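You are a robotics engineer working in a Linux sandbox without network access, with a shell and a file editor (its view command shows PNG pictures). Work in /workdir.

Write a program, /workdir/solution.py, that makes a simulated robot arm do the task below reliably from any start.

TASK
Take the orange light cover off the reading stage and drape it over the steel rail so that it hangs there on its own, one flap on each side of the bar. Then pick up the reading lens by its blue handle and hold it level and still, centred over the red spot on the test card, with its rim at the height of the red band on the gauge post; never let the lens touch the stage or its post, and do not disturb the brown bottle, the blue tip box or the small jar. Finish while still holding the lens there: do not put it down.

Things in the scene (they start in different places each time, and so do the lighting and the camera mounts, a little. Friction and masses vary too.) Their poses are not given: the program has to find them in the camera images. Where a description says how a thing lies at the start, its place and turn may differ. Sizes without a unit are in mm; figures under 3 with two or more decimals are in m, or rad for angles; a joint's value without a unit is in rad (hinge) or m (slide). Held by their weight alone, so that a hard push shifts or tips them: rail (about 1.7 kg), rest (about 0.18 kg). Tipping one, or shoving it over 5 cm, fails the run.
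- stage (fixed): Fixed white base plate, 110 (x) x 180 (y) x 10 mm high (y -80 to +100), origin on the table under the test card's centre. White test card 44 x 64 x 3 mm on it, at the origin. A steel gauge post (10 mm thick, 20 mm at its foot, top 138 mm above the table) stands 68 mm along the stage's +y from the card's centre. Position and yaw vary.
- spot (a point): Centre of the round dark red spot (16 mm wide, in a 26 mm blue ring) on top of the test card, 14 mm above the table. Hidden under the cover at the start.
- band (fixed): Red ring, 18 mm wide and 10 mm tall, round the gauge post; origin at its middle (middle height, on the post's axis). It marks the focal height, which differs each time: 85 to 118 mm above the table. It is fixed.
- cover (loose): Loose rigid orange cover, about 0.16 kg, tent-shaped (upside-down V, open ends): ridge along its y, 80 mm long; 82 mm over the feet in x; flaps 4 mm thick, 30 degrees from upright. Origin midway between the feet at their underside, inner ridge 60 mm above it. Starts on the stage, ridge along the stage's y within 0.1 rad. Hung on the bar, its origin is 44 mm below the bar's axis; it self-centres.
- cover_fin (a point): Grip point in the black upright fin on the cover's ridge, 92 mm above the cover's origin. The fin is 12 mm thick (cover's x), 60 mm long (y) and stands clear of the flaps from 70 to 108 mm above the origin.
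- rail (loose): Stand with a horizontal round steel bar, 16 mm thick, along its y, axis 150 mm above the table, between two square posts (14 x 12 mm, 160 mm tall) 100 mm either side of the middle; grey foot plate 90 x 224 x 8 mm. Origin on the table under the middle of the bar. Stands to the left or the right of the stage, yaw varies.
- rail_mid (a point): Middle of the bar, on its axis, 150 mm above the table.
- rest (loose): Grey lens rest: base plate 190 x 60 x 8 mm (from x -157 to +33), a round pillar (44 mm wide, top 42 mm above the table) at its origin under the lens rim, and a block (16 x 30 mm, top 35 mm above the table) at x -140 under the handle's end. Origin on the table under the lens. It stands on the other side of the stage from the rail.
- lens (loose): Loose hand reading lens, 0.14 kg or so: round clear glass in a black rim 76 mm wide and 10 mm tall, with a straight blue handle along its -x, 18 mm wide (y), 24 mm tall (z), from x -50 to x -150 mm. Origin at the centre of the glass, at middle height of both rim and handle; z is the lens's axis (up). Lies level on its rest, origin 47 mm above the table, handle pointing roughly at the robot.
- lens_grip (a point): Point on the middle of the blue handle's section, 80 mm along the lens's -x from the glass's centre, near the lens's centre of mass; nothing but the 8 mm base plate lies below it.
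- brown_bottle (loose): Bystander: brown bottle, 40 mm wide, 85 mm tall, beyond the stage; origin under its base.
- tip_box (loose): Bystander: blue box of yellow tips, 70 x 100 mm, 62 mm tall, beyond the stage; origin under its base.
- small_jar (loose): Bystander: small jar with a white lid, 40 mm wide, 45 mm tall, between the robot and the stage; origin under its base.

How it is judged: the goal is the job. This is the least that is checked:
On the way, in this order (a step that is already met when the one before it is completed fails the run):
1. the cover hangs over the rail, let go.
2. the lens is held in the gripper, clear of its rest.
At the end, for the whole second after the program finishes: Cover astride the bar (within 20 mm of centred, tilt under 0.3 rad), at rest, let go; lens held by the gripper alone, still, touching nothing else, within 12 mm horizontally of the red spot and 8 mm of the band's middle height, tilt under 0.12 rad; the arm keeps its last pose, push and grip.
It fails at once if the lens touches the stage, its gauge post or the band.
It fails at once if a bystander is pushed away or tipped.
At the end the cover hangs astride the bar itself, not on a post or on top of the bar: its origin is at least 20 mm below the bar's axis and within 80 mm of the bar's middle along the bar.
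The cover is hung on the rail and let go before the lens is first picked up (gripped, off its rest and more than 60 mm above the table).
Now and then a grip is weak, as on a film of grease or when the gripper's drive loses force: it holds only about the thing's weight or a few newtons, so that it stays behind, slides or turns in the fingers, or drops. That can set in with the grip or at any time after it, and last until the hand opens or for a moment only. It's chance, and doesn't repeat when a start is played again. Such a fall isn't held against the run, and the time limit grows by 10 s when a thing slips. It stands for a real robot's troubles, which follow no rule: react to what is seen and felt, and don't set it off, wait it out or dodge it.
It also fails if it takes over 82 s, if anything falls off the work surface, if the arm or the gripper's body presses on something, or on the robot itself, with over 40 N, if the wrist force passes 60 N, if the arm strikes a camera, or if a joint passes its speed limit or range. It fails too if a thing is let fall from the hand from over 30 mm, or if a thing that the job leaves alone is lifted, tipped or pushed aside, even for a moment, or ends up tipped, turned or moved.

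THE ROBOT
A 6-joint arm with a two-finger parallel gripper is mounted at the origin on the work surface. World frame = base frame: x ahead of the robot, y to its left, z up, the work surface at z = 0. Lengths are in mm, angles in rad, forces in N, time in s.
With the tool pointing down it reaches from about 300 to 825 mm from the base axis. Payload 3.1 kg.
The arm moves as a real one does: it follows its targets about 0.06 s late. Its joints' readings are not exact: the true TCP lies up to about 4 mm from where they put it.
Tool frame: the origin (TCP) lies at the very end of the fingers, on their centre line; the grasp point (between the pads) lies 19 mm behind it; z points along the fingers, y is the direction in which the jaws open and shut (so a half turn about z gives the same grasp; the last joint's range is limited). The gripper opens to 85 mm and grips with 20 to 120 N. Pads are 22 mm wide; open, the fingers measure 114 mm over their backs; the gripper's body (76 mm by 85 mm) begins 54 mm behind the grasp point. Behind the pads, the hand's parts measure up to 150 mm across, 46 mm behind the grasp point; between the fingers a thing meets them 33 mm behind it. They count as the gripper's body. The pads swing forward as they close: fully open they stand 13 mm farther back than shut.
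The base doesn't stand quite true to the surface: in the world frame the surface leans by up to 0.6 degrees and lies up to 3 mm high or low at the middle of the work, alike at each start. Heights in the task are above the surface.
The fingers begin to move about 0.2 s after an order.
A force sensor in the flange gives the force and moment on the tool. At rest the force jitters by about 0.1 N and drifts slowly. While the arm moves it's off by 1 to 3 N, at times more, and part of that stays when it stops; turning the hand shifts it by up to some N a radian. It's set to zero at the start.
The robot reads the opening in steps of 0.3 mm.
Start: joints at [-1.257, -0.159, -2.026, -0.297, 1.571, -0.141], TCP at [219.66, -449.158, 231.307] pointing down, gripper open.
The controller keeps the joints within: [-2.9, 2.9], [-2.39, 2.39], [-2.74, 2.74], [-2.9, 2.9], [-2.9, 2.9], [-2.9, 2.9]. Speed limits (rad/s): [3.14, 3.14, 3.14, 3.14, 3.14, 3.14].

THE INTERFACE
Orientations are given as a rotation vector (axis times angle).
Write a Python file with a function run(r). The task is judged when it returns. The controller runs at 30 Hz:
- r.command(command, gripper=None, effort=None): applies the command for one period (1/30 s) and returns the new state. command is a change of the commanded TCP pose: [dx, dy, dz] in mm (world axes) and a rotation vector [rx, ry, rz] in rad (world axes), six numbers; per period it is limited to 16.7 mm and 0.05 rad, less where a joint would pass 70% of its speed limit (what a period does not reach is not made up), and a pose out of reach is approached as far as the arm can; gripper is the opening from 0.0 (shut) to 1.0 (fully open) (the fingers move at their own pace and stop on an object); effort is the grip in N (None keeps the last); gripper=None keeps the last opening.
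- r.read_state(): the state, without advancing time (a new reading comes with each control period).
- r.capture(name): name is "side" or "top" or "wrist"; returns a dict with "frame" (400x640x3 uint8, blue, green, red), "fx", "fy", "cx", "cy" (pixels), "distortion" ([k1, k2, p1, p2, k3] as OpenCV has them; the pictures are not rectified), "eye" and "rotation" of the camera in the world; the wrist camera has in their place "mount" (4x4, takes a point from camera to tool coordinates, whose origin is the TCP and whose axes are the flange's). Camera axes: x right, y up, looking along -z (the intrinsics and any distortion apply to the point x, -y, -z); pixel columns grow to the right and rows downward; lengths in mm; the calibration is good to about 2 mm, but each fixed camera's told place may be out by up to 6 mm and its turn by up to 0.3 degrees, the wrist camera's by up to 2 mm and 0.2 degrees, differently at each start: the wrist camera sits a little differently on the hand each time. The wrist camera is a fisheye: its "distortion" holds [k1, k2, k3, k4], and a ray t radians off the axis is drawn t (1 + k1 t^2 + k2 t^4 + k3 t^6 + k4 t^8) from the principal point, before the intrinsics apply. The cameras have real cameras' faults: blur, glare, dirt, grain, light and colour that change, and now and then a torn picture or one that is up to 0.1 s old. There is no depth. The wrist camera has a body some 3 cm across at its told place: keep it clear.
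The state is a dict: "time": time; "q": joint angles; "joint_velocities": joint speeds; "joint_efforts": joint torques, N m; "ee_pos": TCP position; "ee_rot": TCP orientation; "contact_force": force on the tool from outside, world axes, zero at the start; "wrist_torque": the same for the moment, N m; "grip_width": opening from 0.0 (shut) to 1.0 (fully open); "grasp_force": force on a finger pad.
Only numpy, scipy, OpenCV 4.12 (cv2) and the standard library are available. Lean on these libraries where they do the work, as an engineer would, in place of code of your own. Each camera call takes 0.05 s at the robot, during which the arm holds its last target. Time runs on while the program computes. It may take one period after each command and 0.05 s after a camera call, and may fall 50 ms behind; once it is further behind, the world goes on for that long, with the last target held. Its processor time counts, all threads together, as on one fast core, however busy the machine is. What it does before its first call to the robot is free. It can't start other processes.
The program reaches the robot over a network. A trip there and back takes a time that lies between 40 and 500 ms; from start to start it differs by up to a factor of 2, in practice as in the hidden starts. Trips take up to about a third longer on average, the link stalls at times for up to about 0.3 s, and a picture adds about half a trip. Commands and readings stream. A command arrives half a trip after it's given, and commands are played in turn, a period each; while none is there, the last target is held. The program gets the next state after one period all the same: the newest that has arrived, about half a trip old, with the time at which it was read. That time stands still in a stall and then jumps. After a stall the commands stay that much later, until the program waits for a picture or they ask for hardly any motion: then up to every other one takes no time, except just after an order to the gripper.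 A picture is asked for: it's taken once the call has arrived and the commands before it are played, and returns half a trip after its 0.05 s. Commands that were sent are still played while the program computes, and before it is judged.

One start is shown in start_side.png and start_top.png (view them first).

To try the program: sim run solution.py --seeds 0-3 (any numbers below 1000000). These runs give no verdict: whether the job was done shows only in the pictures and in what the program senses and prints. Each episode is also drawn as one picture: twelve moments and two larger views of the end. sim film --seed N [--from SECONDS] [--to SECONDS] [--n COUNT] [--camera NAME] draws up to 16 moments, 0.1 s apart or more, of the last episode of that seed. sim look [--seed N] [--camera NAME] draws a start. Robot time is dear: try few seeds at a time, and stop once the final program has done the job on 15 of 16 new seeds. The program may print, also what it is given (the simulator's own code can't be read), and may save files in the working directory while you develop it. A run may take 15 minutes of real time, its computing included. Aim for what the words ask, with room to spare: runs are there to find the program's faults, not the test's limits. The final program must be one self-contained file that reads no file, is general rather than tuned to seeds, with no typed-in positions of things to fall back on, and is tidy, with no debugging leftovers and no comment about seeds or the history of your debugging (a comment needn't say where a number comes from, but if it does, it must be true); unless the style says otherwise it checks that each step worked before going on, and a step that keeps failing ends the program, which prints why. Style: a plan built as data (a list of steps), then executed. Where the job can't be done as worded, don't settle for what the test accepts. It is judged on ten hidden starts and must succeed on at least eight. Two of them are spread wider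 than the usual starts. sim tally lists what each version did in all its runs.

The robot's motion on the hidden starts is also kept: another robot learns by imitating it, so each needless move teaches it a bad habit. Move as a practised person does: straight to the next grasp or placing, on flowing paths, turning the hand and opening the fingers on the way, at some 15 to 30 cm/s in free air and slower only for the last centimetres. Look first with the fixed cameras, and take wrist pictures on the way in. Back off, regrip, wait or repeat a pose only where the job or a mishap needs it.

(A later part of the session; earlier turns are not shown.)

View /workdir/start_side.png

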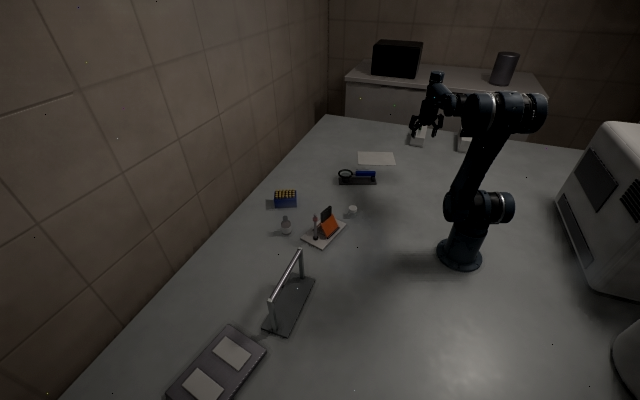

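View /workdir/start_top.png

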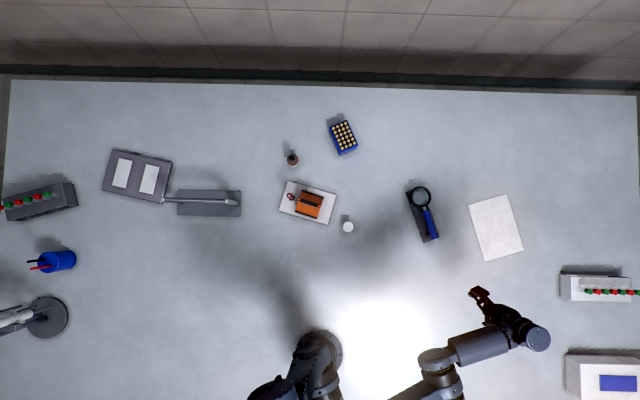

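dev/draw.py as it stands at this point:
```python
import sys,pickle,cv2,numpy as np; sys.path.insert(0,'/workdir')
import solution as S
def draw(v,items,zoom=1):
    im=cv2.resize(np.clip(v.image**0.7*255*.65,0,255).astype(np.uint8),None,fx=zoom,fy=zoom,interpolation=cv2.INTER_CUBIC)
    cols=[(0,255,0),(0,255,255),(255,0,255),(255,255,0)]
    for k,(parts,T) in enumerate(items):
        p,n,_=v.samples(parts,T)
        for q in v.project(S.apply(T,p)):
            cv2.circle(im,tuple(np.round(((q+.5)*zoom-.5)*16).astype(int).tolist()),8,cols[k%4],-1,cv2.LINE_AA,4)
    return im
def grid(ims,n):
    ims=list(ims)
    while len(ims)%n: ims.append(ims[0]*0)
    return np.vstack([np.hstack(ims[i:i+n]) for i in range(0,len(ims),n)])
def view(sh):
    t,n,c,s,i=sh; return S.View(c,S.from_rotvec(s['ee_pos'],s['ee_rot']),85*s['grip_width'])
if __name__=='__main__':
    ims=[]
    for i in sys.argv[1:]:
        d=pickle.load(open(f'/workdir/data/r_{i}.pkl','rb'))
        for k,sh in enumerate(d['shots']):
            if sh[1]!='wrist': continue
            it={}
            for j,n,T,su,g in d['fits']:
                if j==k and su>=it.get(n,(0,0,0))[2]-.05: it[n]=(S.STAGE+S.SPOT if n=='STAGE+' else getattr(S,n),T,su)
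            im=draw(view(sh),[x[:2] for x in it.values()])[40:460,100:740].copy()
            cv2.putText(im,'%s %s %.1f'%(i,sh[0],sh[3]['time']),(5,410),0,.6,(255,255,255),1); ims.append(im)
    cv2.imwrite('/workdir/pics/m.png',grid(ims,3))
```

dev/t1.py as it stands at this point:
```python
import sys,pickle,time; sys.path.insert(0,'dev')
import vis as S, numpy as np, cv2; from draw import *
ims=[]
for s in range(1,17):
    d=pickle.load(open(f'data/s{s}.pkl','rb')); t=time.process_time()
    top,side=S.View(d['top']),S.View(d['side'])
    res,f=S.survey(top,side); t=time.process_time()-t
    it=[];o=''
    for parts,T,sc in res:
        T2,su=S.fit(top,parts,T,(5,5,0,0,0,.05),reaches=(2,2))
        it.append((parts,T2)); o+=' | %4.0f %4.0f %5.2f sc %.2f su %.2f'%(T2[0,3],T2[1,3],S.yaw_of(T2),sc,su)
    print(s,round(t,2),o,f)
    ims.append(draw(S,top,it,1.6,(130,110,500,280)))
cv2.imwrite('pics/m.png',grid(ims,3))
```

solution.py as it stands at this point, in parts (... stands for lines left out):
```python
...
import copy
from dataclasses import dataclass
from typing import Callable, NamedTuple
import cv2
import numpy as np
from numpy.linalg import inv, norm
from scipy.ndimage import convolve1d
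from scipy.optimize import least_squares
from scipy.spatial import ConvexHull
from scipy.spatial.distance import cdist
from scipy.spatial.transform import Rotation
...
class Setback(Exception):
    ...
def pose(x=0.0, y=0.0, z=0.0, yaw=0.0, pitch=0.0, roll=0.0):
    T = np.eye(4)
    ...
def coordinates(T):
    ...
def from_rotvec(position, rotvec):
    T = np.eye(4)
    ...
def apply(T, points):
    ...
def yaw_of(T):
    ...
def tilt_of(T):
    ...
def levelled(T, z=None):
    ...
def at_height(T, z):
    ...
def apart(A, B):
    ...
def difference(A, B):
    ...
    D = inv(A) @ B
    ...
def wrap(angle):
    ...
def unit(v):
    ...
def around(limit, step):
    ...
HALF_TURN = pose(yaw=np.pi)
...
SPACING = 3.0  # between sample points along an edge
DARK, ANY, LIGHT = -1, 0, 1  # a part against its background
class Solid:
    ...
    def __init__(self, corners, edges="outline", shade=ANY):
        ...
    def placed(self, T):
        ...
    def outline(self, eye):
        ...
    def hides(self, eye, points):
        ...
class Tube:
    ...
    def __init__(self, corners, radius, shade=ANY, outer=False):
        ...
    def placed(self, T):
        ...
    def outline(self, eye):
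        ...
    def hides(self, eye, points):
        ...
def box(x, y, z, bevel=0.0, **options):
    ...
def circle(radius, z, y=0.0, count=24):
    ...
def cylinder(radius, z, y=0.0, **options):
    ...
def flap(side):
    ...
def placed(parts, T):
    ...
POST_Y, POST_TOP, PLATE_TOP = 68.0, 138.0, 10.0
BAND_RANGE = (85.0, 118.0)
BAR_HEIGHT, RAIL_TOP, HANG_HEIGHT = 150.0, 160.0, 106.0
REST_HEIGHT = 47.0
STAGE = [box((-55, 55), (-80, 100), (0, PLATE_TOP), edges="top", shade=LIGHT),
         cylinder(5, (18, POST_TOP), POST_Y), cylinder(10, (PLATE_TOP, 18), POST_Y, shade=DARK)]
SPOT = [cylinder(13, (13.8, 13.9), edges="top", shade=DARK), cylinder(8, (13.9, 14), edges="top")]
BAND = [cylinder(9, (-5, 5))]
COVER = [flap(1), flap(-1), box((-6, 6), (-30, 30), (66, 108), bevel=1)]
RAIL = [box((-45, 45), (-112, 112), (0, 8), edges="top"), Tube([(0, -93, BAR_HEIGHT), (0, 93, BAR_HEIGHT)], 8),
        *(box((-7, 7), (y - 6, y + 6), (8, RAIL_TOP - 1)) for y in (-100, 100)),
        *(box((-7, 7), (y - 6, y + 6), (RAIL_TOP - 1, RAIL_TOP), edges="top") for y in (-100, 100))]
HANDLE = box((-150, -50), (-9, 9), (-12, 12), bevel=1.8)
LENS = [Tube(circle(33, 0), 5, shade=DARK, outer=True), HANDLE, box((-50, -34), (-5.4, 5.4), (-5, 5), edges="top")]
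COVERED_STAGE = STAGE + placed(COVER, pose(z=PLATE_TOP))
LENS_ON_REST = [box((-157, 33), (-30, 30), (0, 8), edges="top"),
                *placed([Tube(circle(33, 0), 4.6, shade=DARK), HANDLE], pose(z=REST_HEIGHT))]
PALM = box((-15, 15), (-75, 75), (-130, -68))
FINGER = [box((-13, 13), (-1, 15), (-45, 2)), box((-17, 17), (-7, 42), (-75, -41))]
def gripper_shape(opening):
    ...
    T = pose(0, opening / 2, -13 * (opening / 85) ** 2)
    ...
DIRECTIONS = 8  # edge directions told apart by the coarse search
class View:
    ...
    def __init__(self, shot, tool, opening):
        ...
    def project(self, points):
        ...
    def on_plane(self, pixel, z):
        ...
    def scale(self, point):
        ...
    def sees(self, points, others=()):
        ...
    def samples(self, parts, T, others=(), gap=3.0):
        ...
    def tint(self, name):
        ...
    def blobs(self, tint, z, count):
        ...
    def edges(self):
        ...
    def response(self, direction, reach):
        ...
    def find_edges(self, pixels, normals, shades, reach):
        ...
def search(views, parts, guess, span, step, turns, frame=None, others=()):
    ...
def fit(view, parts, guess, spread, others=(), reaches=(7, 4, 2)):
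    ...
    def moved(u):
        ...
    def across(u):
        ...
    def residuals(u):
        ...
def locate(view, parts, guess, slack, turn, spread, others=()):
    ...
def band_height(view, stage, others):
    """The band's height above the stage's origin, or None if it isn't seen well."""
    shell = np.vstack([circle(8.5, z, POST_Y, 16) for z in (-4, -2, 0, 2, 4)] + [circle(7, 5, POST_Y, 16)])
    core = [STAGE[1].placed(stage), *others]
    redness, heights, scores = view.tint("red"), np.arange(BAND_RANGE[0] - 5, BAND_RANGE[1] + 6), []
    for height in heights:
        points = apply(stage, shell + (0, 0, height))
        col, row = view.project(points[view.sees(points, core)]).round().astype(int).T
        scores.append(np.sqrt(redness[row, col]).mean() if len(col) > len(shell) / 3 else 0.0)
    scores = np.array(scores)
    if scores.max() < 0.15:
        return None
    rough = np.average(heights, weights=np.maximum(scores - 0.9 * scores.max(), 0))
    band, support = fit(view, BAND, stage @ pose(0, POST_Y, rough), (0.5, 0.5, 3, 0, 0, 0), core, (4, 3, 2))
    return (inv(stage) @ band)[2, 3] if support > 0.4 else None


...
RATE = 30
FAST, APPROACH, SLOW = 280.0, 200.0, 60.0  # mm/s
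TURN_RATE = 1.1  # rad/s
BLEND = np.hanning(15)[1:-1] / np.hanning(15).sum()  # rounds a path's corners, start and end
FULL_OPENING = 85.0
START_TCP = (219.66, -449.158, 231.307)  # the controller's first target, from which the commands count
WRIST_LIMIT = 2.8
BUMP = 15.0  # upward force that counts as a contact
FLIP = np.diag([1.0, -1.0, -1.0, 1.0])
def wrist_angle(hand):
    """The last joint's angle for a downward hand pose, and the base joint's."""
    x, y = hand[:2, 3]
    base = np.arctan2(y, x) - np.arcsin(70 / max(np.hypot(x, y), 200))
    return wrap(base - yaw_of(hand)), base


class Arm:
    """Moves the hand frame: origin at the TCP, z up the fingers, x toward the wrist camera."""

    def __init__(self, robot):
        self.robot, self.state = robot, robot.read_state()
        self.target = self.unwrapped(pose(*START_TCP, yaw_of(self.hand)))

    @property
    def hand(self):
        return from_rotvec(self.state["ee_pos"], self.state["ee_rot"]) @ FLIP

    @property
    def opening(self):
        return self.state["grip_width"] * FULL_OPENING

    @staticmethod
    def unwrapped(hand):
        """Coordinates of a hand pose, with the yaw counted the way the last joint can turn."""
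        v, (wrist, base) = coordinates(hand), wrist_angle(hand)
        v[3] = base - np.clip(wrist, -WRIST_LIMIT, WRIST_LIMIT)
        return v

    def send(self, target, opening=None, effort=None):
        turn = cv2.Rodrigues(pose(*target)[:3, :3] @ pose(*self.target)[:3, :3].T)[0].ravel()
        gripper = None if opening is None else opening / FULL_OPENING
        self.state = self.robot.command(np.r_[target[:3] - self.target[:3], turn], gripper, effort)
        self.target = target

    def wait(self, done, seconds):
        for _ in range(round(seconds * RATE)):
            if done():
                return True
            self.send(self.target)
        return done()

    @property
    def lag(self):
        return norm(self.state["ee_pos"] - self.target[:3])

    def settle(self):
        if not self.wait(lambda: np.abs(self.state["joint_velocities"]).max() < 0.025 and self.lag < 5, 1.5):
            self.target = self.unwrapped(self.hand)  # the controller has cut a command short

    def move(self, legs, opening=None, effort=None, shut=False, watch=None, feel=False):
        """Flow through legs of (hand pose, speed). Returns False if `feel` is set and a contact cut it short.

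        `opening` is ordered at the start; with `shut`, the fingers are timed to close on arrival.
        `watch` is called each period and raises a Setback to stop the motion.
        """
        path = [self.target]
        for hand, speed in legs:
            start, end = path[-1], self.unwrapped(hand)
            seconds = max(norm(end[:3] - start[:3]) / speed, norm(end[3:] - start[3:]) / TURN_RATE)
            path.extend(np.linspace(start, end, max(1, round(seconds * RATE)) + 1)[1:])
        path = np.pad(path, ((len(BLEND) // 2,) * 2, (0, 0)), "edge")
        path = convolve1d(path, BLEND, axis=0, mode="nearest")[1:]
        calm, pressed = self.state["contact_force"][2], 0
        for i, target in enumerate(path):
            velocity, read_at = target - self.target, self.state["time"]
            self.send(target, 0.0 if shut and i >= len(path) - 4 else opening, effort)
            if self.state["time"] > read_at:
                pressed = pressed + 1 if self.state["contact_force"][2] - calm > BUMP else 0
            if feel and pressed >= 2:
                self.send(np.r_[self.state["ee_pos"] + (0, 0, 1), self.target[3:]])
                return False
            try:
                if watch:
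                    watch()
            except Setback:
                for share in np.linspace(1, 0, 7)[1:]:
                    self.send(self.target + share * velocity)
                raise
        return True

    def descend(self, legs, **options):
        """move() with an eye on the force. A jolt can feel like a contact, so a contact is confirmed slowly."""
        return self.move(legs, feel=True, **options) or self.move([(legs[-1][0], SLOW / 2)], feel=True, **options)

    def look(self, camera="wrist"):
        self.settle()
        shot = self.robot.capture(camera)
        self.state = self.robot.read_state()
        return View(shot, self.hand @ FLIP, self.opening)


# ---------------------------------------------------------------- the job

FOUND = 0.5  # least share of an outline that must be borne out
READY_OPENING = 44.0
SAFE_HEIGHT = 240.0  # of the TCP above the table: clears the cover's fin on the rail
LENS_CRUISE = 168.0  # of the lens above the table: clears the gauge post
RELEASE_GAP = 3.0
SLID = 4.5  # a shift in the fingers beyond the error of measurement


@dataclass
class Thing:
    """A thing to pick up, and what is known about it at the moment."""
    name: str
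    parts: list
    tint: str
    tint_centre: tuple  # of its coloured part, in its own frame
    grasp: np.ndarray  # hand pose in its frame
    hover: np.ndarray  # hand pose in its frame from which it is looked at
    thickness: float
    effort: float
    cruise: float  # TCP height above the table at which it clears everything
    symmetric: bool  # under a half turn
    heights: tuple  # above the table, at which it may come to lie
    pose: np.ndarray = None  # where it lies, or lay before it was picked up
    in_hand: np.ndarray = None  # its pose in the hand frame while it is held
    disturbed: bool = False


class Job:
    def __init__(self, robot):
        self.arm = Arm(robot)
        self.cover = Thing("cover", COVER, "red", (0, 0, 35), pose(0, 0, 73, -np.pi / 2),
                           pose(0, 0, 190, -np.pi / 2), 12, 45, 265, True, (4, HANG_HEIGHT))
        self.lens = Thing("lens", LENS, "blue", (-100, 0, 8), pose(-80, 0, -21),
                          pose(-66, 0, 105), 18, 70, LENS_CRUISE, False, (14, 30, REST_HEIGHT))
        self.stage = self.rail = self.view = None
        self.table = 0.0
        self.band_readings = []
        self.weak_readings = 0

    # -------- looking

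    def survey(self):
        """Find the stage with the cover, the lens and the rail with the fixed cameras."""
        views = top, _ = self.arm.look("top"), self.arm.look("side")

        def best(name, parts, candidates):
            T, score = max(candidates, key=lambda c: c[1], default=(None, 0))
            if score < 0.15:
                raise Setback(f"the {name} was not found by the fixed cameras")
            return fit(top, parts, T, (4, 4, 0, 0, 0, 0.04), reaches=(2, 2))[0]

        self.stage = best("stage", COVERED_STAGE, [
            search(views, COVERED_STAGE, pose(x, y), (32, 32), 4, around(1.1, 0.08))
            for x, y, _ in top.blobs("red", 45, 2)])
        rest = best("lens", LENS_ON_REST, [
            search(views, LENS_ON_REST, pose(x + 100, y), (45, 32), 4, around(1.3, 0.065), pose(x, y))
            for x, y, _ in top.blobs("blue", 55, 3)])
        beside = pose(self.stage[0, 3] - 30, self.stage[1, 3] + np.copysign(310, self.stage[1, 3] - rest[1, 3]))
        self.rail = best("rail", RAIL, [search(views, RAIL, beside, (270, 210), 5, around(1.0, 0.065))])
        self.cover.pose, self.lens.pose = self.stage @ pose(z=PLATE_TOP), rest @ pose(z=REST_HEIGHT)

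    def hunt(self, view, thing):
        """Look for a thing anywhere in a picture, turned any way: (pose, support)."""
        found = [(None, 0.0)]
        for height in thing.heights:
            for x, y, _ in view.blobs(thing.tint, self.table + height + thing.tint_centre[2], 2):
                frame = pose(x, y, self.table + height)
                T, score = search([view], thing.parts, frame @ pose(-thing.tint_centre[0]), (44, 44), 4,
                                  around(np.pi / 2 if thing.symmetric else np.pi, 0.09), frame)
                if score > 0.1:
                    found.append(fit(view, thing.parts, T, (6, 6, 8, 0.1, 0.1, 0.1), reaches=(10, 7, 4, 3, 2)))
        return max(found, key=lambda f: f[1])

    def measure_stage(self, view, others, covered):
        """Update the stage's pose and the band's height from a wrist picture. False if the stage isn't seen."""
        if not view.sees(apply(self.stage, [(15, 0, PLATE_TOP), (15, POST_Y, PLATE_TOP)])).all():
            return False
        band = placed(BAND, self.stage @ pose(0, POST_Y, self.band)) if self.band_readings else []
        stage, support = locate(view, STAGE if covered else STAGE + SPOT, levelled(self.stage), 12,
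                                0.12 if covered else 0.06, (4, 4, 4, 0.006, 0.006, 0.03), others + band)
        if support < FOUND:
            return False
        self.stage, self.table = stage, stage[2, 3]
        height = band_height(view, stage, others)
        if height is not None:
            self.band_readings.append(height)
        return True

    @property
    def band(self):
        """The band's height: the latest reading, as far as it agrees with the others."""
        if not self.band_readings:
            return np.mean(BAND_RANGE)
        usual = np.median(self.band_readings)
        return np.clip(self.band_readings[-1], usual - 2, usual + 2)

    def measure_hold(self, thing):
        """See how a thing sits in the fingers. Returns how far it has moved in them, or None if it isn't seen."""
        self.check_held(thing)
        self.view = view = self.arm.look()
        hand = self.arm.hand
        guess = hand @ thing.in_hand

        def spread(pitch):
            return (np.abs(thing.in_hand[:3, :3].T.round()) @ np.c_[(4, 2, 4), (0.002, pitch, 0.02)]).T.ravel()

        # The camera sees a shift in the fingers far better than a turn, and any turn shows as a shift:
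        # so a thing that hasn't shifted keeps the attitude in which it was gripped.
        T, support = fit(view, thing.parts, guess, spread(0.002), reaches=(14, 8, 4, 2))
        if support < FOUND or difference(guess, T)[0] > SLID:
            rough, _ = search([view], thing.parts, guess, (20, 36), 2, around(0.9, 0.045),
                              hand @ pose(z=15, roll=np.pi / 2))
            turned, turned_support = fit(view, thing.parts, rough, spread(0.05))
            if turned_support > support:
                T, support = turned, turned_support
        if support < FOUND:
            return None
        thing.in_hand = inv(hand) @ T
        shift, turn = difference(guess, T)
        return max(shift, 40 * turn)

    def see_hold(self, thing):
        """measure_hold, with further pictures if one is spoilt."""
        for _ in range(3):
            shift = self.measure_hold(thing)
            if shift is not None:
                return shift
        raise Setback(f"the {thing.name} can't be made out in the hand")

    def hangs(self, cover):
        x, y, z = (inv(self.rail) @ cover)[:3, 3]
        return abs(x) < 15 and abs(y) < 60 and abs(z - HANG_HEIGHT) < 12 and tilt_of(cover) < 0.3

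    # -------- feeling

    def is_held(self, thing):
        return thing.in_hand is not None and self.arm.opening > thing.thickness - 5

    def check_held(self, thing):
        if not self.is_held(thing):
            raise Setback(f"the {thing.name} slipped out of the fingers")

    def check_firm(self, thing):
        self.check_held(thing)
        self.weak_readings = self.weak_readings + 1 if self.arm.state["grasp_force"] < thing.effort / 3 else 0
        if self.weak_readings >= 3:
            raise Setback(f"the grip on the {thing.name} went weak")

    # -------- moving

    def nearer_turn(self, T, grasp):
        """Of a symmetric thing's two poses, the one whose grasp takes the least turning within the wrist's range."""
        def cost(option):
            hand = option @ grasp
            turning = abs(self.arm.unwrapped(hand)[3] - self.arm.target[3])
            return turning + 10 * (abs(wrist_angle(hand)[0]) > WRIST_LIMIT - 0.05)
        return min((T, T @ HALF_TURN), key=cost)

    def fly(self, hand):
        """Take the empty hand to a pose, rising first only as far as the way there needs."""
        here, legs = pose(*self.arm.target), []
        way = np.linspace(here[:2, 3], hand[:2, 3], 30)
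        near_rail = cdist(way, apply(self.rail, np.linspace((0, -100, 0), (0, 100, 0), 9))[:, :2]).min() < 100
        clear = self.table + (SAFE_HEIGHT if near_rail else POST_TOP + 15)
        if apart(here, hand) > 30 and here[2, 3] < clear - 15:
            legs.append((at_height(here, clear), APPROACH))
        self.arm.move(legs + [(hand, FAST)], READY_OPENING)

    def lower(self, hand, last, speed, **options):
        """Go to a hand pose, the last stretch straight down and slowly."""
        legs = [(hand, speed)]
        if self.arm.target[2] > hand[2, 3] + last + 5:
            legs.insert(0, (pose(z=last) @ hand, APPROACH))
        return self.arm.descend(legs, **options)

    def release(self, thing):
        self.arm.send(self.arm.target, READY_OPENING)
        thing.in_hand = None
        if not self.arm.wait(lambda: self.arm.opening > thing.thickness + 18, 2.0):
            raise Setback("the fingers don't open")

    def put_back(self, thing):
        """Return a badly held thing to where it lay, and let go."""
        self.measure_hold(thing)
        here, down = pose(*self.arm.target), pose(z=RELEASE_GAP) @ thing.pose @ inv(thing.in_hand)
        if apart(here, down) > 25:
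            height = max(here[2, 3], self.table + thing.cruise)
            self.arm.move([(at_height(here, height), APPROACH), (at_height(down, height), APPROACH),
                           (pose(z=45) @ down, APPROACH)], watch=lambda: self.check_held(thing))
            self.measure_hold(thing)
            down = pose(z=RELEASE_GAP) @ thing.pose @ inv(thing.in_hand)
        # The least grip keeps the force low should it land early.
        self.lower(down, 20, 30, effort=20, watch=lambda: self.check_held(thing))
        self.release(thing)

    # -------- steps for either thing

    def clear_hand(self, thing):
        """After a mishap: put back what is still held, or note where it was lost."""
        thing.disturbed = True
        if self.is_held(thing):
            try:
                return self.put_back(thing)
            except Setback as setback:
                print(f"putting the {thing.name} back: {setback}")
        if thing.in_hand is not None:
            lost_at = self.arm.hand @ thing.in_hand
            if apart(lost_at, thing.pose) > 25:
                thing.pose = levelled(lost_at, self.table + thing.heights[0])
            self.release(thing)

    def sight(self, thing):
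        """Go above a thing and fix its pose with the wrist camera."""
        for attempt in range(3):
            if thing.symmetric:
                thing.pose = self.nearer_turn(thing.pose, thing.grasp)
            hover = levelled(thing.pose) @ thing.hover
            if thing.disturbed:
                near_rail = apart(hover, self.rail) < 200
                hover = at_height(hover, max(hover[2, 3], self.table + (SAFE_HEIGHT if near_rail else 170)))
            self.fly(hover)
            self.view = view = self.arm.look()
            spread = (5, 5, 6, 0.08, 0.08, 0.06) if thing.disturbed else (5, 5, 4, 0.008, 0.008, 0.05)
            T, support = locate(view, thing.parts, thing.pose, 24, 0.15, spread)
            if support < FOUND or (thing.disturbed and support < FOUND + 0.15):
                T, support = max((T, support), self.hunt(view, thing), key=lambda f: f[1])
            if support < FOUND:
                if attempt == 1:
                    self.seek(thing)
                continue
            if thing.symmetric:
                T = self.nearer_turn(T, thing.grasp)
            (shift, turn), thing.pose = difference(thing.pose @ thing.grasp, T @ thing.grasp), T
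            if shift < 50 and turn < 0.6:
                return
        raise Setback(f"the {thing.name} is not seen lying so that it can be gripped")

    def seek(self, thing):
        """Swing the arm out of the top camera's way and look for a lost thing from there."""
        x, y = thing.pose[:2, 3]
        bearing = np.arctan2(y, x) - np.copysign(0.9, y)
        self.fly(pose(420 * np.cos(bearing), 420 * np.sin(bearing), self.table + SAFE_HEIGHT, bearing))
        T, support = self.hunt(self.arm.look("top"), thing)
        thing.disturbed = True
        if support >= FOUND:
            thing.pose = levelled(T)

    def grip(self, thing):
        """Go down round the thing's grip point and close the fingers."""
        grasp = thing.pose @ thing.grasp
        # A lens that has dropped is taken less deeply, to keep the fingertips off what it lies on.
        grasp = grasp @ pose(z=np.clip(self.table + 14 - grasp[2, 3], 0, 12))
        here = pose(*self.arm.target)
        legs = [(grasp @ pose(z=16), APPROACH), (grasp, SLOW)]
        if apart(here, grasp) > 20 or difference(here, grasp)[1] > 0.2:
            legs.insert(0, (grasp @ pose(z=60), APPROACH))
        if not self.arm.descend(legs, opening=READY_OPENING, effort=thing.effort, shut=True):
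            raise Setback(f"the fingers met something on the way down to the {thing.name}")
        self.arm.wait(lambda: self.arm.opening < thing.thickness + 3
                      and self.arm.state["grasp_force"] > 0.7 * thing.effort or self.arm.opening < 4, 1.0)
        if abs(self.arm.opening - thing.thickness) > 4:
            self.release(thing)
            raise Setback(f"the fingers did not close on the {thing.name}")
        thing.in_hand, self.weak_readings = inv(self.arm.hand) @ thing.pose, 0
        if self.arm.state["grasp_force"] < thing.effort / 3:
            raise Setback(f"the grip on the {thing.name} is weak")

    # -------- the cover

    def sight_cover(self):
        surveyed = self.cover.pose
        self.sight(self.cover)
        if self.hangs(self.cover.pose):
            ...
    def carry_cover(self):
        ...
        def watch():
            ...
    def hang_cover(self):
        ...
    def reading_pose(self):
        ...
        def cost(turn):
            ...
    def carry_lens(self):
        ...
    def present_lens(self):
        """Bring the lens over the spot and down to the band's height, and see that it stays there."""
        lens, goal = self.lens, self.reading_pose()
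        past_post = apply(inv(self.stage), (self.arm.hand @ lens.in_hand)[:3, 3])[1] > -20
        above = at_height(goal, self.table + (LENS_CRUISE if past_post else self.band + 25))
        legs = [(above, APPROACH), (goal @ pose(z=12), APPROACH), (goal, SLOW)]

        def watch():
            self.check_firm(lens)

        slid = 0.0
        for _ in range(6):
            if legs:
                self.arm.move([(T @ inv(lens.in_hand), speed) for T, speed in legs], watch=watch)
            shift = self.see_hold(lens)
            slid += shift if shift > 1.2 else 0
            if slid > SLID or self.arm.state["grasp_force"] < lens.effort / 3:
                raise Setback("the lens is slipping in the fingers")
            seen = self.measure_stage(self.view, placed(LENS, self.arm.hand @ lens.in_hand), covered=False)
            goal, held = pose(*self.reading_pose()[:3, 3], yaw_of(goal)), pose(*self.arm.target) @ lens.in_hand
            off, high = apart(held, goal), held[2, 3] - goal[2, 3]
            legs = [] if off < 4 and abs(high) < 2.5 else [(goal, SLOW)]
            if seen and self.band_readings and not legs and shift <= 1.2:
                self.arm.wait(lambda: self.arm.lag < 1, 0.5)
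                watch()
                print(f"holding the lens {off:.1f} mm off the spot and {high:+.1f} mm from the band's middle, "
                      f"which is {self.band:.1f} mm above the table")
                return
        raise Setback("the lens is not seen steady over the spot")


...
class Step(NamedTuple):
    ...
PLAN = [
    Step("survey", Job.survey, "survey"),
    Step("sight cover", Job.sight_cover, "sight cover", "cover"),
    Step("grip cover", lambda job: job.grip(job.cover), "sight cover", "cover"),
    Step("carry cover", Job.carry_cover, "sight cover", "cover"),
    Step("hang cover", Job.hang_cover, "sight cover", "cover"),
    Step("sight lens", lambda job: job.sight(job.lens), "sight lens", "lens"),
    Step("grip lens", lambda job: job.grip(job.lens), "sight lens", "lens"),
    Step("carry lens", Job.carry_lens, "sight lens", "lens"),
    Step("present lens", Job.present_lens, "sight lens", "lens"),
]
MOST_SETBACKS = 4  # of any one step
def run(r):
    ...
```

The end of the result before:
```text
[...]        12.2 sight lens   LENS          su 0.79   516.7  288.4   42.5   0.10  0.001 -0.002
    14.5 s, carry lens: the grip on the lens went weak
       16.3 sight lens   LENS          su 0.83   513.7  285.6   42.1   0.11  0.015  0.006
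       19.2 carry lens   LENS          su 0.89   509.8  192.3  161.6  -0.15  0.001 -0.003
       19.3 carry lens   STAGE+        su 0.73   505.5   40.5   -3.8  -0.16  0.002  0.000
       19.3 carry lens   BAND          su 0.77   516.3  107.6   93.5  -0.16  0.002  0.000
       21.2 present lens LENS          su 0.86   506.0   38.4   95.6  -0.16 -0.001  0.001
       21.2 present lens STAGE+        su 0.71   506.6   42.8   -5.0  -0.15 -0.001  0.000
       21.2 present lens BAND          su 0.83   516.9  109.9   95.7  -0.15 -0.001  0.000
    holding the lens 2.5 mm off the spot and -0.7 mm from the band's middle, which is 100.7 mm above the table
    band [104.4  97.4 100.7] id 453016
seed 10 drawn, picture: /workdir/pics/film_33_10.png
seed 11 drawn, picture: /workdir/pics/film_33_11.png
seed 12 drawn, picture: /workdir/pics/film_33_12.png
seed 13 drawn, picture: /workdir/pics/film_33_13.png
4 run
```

```bash
cd /workdir; python3 dev/draw.py 437229 453016
```

View /workdir/pics/m.png

View /workdir/pics/film_33_11.png

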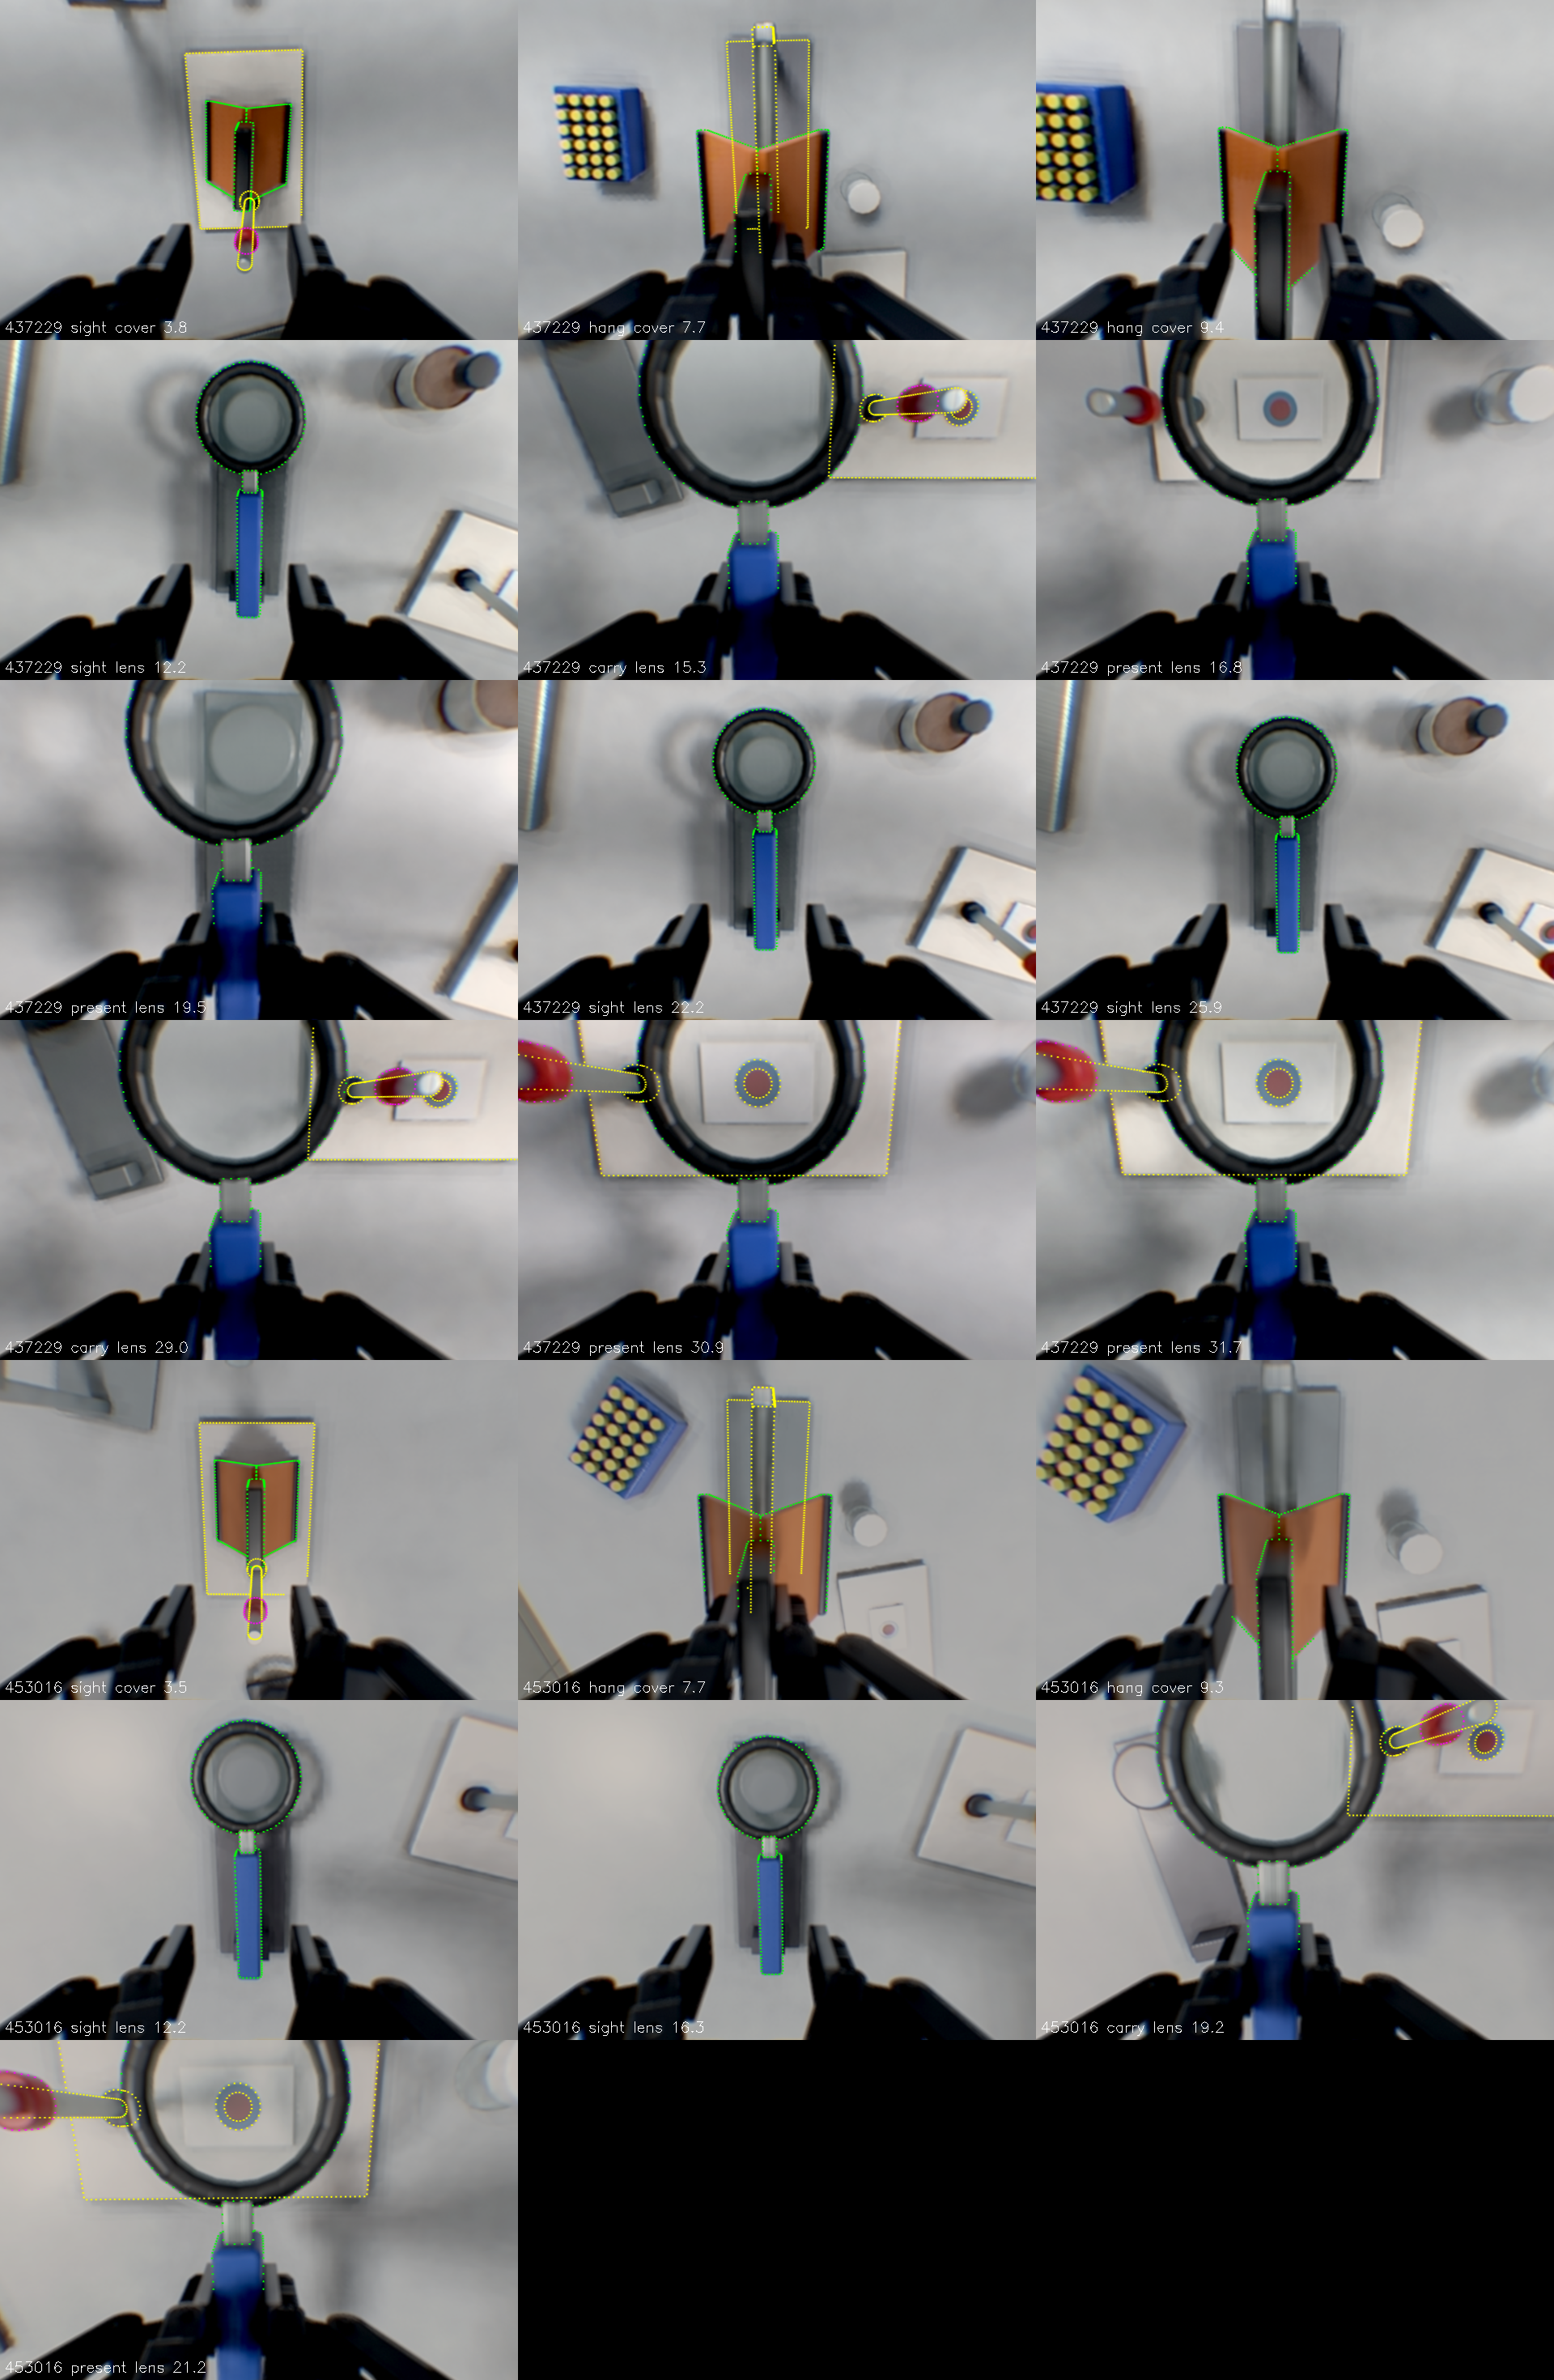

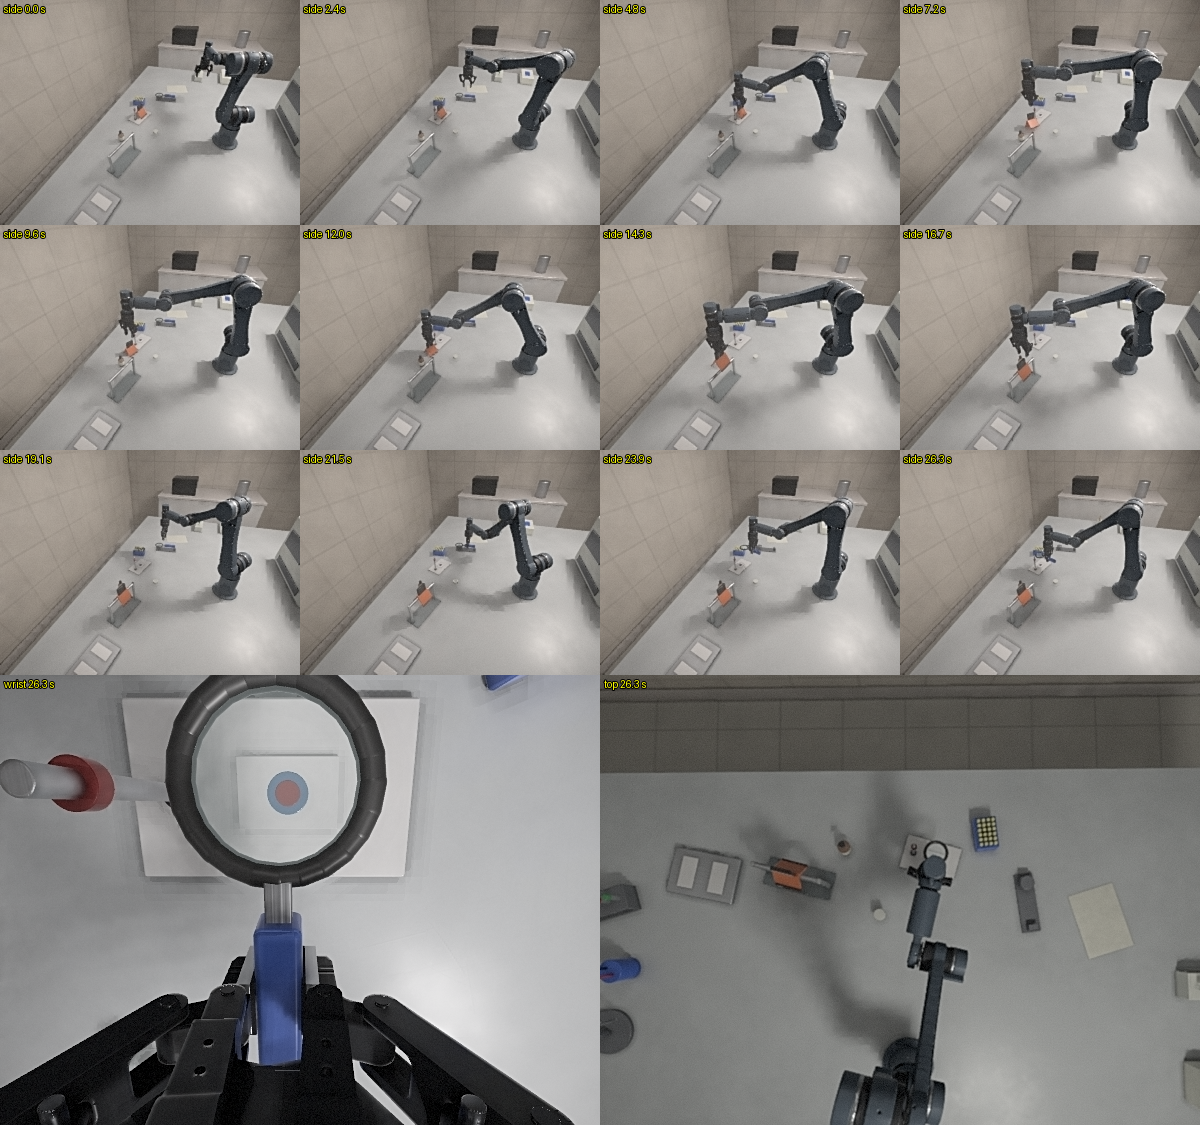

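```bash
cd /workdir; python3 - <<'E'
s=open('solution.py').read()
def rep(a,b):
    global s
    assert s.count(a)>=1,a
    s=s.replace(a,b)
def between(a,b,new):
    global s
    i=s.index(a); j=s.index(b,i); s=s[:i]+new+s[j:]
rep('''"""The band's height above the stage's origin, or None if it isn't seen well."""''','''"""The world height of the band's middle, or None if it isn't seen well."""''')
rep("return (inv(stage) @ band)[2, 3] if support","return band[2, 3] if support")
between('''        """The band's height: the latest''',"    def measure_hold",'''        """The band's height above the table."""
        return np.median(self.band_readings) - self.table if self.band_readings else np.mean(BAND_RANGE)

''')
rep("levelled(self.stage), 12,","levelled(self.stage), 14,")
rep('''        legs = [(above, APPROACH), (goal @ pose(z=12), APPROACH), (goal, SLOW)]
''','''        legs = [(above, APPROACH), (goal @ pose(z=12), APPROACH), (goal, SLOW)]
        if not self.band_readings:
            legs = [(at_height(goal, self.table + LENS_CRUISE), APPROACH)]  # look before going down past the post
''')
rep('''            self.arm.move([(at_height(here, height), APPROACH), (at''','''            upright = levelled(here @ thing.in_hand) @ inv(thing.in_hand)
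            self.arm.move([(at_height(upright, height), APPROACH), (at''')
between("        self.arm.wait(lambda: self.arm.opening < thing.thickness + 3","    # -------- the cover",'''        for _ in range(3):
            firm = self.arm.wait(lambda: self.arm.state["grasp_force"] > 0.7 * thing.effort, 1.0)
            closed_on_it = abs(self.arm.opening - thing.thickness) < 4
            if firm and closed_on_it:
                thing.in_hand, self.weak_readings = inv(self.arm.hand) @ thing.pose, 0
                return
            if not closed_on_it:
                break
            print(f"the grip on the {thing.name} is weak: gripping again")
            self.release(thing)
            self.arm.send(self.arm.target, 0.0)
        self.arm.send(self.arm.target, READY_OPENING)
        self.arm.wait(lambda: abs(self.arm.opening - READY_OPENING) < 4, 1.0)
        raise Setback(f"the fingers got no firm hold of the {thing.name}")

''')
rep('''            firm = self.arm.wait(lambda: self.arm.state["grasp_force"] > 0.7 * thing.effort, 1.0)
''','''            firm = self.arm.wait(lambda: self.arm.opening < thing.thickness + 3
                                 and self.arm.state["grasp_force"] > 0.7 * thing.effort, 1.2)
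''')
rep("np.copysign(310,","np.copysign(340,"); rep("beside, (270, 210)","beside, (300, 250)")
rep("if score < 0.15:\n                raise","if score < 0.13:\n                raise")
open('solution.py','w').write(s)
E
cat > dev/t7.py <<'E'
from draw import *
import glob,time
np.set_printoptions(suppress=True,linewidth=200,precision=1)
for f in sorted(glob.glob('data/r_*')):
    d=pickle.load(open(f,'rb'))
    print(f,[(d['shots'][k][0][:5],n[0],(S.inv(g)@T)[:3,3].round(1).tolist()) for k,n,T,su,g in d['fits'] if (n=='LENS' and d['shots'][k][0][:5] in('carry','prese'))])
class Rb:
    def __init__(s,d,mod): s.d=d; s.mod=mod
    def read_state(s): return s.d['s']
    def capture(s,n): c=dict(s.d[n]); c['frame']=s.mod(n,c['frame']); return c
    def command(s,*a): return s.d['s']
rng=np.random.default_rng(0)
def tear(n,f):
    f=f.copy(); r=rng.integers(150,260); f[r:]=np.roll(f[r:],rng.integers(-12,12),1); return f
mods={'none':lambda n,f:f,'noside':lambda n,f:f if n=='top' else (f*0+rng.integers(20,26,f.shape)).astype(np.uint8),
 'noisy':lambda n,f:np.clip(cv2.GaussianBlur(f,(0,0),1.)*.5+rng.normal(0,5,f.shape),0,255).astype(np.uint8),'over':lambda n,f:np.clip(f*1.5,0,255).astype(np.uint8),'tear':tear}
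s0=S.search; sc=[]
def se(*a,**k): r=s0(*a,**k); sc.append(round(r[1],2)); return r
S.search=se
for s in range(1,17):
    d=pickle.load(open(f'data/s{s}.pkl','rb')); o=f'{s:2d} '
    for m,mod in mods.items():
        j=S.Job(Rb(d,mod)); sc.clear(); t=time.process_time()
        try:
            j.survey(); P=np.array([T[:2,3] for T in (j.stage,j.lens.pose,j.rail)])
            if m=='none': P0=P; o+=f'{time.process_time()-t:.2f} {sc}'.ljust(44)
            else: o+=f' | {m} {np.linalg.norm(P-P0,axis=1).round().astype(int)} {sc[-1]}'
        except S.Setback as e: o+=f' | {m} FAIL {str(e)[4:9]} {sc}'
    print(o)
E
python3 dev/t7.py
```

```text
data/r_413781.pkl [('carry', 'L', [-0.4, 0.5, 2.3]), ('prese', 'L', [-0.0, 0.0, 0.0])]
data/r_424560.pkl [('carry', 'L', [-0.0, -0.6, 1.1]), ('prese', 'L', [0.1, -0.0, 0.1])]
data/r_425277.pkl [('carry', 'L', [0.5, 1.4, 3.0]), ('prese', 'L', [0.0, -0.0, -0.1])]
data/r_426731.pkl [('carry', 'L', [-1.3, 0.0, 1.3]), ('prese', 'L', [0.7, -0.4, 0.3]), ('prese', 'L', [0.3, -0.3, 0.9]), ('prese', 'L', [0.1, -0.0, 0.3])]
data/r_428911.pkl [('carry', 'L', [-0.0, -0.5, 0.4]), ('prese', 'L', [0.2, -0.1, -0.4]), ('prese', 'L', [0.0, 0.1, 0.2])]
data/r_428912.pkl [('carry', 'L', [0.2, 0.4, 1.9]), ('prese', 'L', [-0.0, 0.0, -0.1])]
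data/r_432778.pkl [('carry', 'L', [0.1, -0.2, 1.5]), ('prese', 'L', [0.0, -0.0, -0.1])]
data/r_437229.pkl [('carry', 'L', [-1.2, 0.2, 0.7]), ('prese', 'L', [-0.1, 0.0, -4.0]), ('prese', 'L', [-0.1, 0.0, -0.2]), ('carry', 'L', [0.4, 0.1, 2.3]), ('prese', 'L', [0.0, 0.0, 0.0]), ('prese', 'L', [0.0, 0.0, -0.0])]
data/r_440292.pkl [('carry', 'L', [0.2, -0.9, 2.4]), ('prese', 'L', [0.1, 0.1, 0.1])]
data/r_443664.pkl [('carry', 'L', [-0.5, -1.1, 1.9]), ('prese', 'L', [0.0, -0.0, -0.1])]
data/r_445621.pkl [('carry', 'L', [-0.0, -0.1, 2.9]), ('prese', 'L', [-0.0, 0.0, -0.1])]
data/r_453016.pkl [('carry', 'L', [-0.3, -0.6, 3.1]), ('prese', 'L', [0.0, -0.0, -0.0])]
data/r_455664.pkl [('carry', 'L', [-0.5, -1.4, 1.7]), ('carry', 'L', [1.0, -1.2, 0.4]), ('prese', 'L', [-0.1, -0.1, -0.1]), ('prese', 'L', [-0.1, -0.1, 0.3]), ('prese', 'L', [0.2, 0.1, 0.8])]
 1 0.68 [0.25, 0.16, 0.29, 0.09, 0.29, 0.3]     | noside FAIL stage [0.11, 0.07] | noisy FAIL rail  [0.14, 0.08, 0.2, 0.05, 0.05, 0.13] | over [4 1 6] 0.31 | tear [ 8  7 19] 0.21
 2 0.78 [0.28, 0.12, 0.28, 0.09, 0.28, 0.25]    | noside FAIL stage [0.1, 0.06] | noisy FAIL rail  [0.17, 0.07, 0.19, 0.07, 0.18, 0.13] | over [0 0 8] 0.25 | tear [0 6 1] 0.25
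 3 0.68 [0.26, 0.1, 0.31, 0.27, 0.26]           | noside FAIL rail  [0.14, 0.05, 0.13, 0.13, 0.09] | noisy FAIL rail  [0.13, 0.05, 0.15, 0.04, 0.1] | over [2 0 1] 0.26 | tear [27  9 16] 0.23
 4 0.73 [0.21, 0.04, 0.31, 0.1, 0.24, 0.21]     | noside FAIL stage [0.11, 0.04] | noisy FAIL stage [0.09] | over [5 0 4] 0.22 | tear [16 33 15] 0.14
 5 0.74 [0.25, 0.1, 0.33, 0.1, 0.33, 0.25]      | noside FAIL stage [0.11, 0.05] | noisy [1 0 0] 0.13 | over [1 2 1] 0.22 | tear [0 7 0] 0.21
 6 0.78 [0.24, 0.11, 0.3, 0.3, 0.11, 0.2]       | noside FAIL stage [0.12, 0.05] | noisy FAIL rail  [0.15, 0.03, 0.2, 0.17, 0.07, 0.1] | over [5 0 1] 0.22 | tear [4 1 1] 0.16
 7 0.79 [0.22, 0.08, 0.27, 0.13, 0.06, 0.22]    | noside FAIL stage [0.11, 0.05] | noisy [ 6  1 12] 0.14 | over [ 4  0 11] 0.22 | tear [17 29  9] 0.22
 8 0.79 [0.22, 0.05, 0.32, 0.1, 0.09, 0.23]     | noside FAIL stage [0.11, 0.04] | noisy FAIL stage [0.11, 0.04] | over [0 0 1] 0.23 | tear [ 7 31 23] 0.2
 9 0.76 [0.2, 0.09, 0.27, 0.09, 0.06, 0.19]     | noside FAIL stage [0.08, 0.05] | noisy FAIL stage [0.12, 0.06] | over [1 0 1] 0.17 | tear [ 3 23 11] 0.15
10 0.70 [0.24, 0.06, 0.34, 0.29, 0.13, 0.28]    | noside FAIL stage [0.11, 0.03] | noisy FAIL stage [0.11, 0.03] | over [1 0 0] 0.28 | tear [0 0 0] 0.28
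11 0.77 [0.2, 0.12, 0.29, 0.09, 0.09, 0.21]     | noside FAIL stage [0.12, 0.05] | noisy FAIL stage [0.1, 0.05] | over [3 1 2] 0.19 | tear [1 2 1] 0.2
12 0.71 [0.21, 0.19, 0.3, 0.3, 0.11, 0.24]      | noside FAIL stage [0.11, 0.08] | noisy FAIL stage [0.11, 0.1] | over [0 0 1] 0.26 | tear [21  5 16] 0.17
13 0.65 [0.27, 0.16, 0.11, 0.27, 0.22]          | noside FAIL lens  [0.13, 0.11, 0.04, 0.12] | noisy FAIL stage [0.12, 0.04] | over [0 0 2] 0.23 | tear [25 14 11] 0.16
14 0.61 [0.23, 0.28, 0.27, 0.12, 0.19]          | noside FAIL stage [0.12] | noisy FAIL rail  [0.14, 0.17, 0.05, 0.11] | over FAIL stage [] | tear [31  7 17] 0.16
15 0.70 [0.26, 0.12, 0.29, 0.31, 0.09, 0.25]    | noside FAIL stage [0.12, 0.07] | noisy FAIL rail  [0.16, 0.07, 0.18, 0.18, 0.04, 0.13] | over [0 0 0] 0.25 | tear [ 0 30 36] 0.17
16 0.75 [0.25, 0.1, 0.28, 0.23, 0.12, 0.24]     | noside FAIL rail  [0.13, 0.05, 0.15, 0.15, 0.06, 0.09] | noisy FAIL rail  [0.17, 0.06, 0.18, 0.16, 0.07, 0.11] | over [2 0 6] 0.24 | tear [1 0 8] 0.25
```

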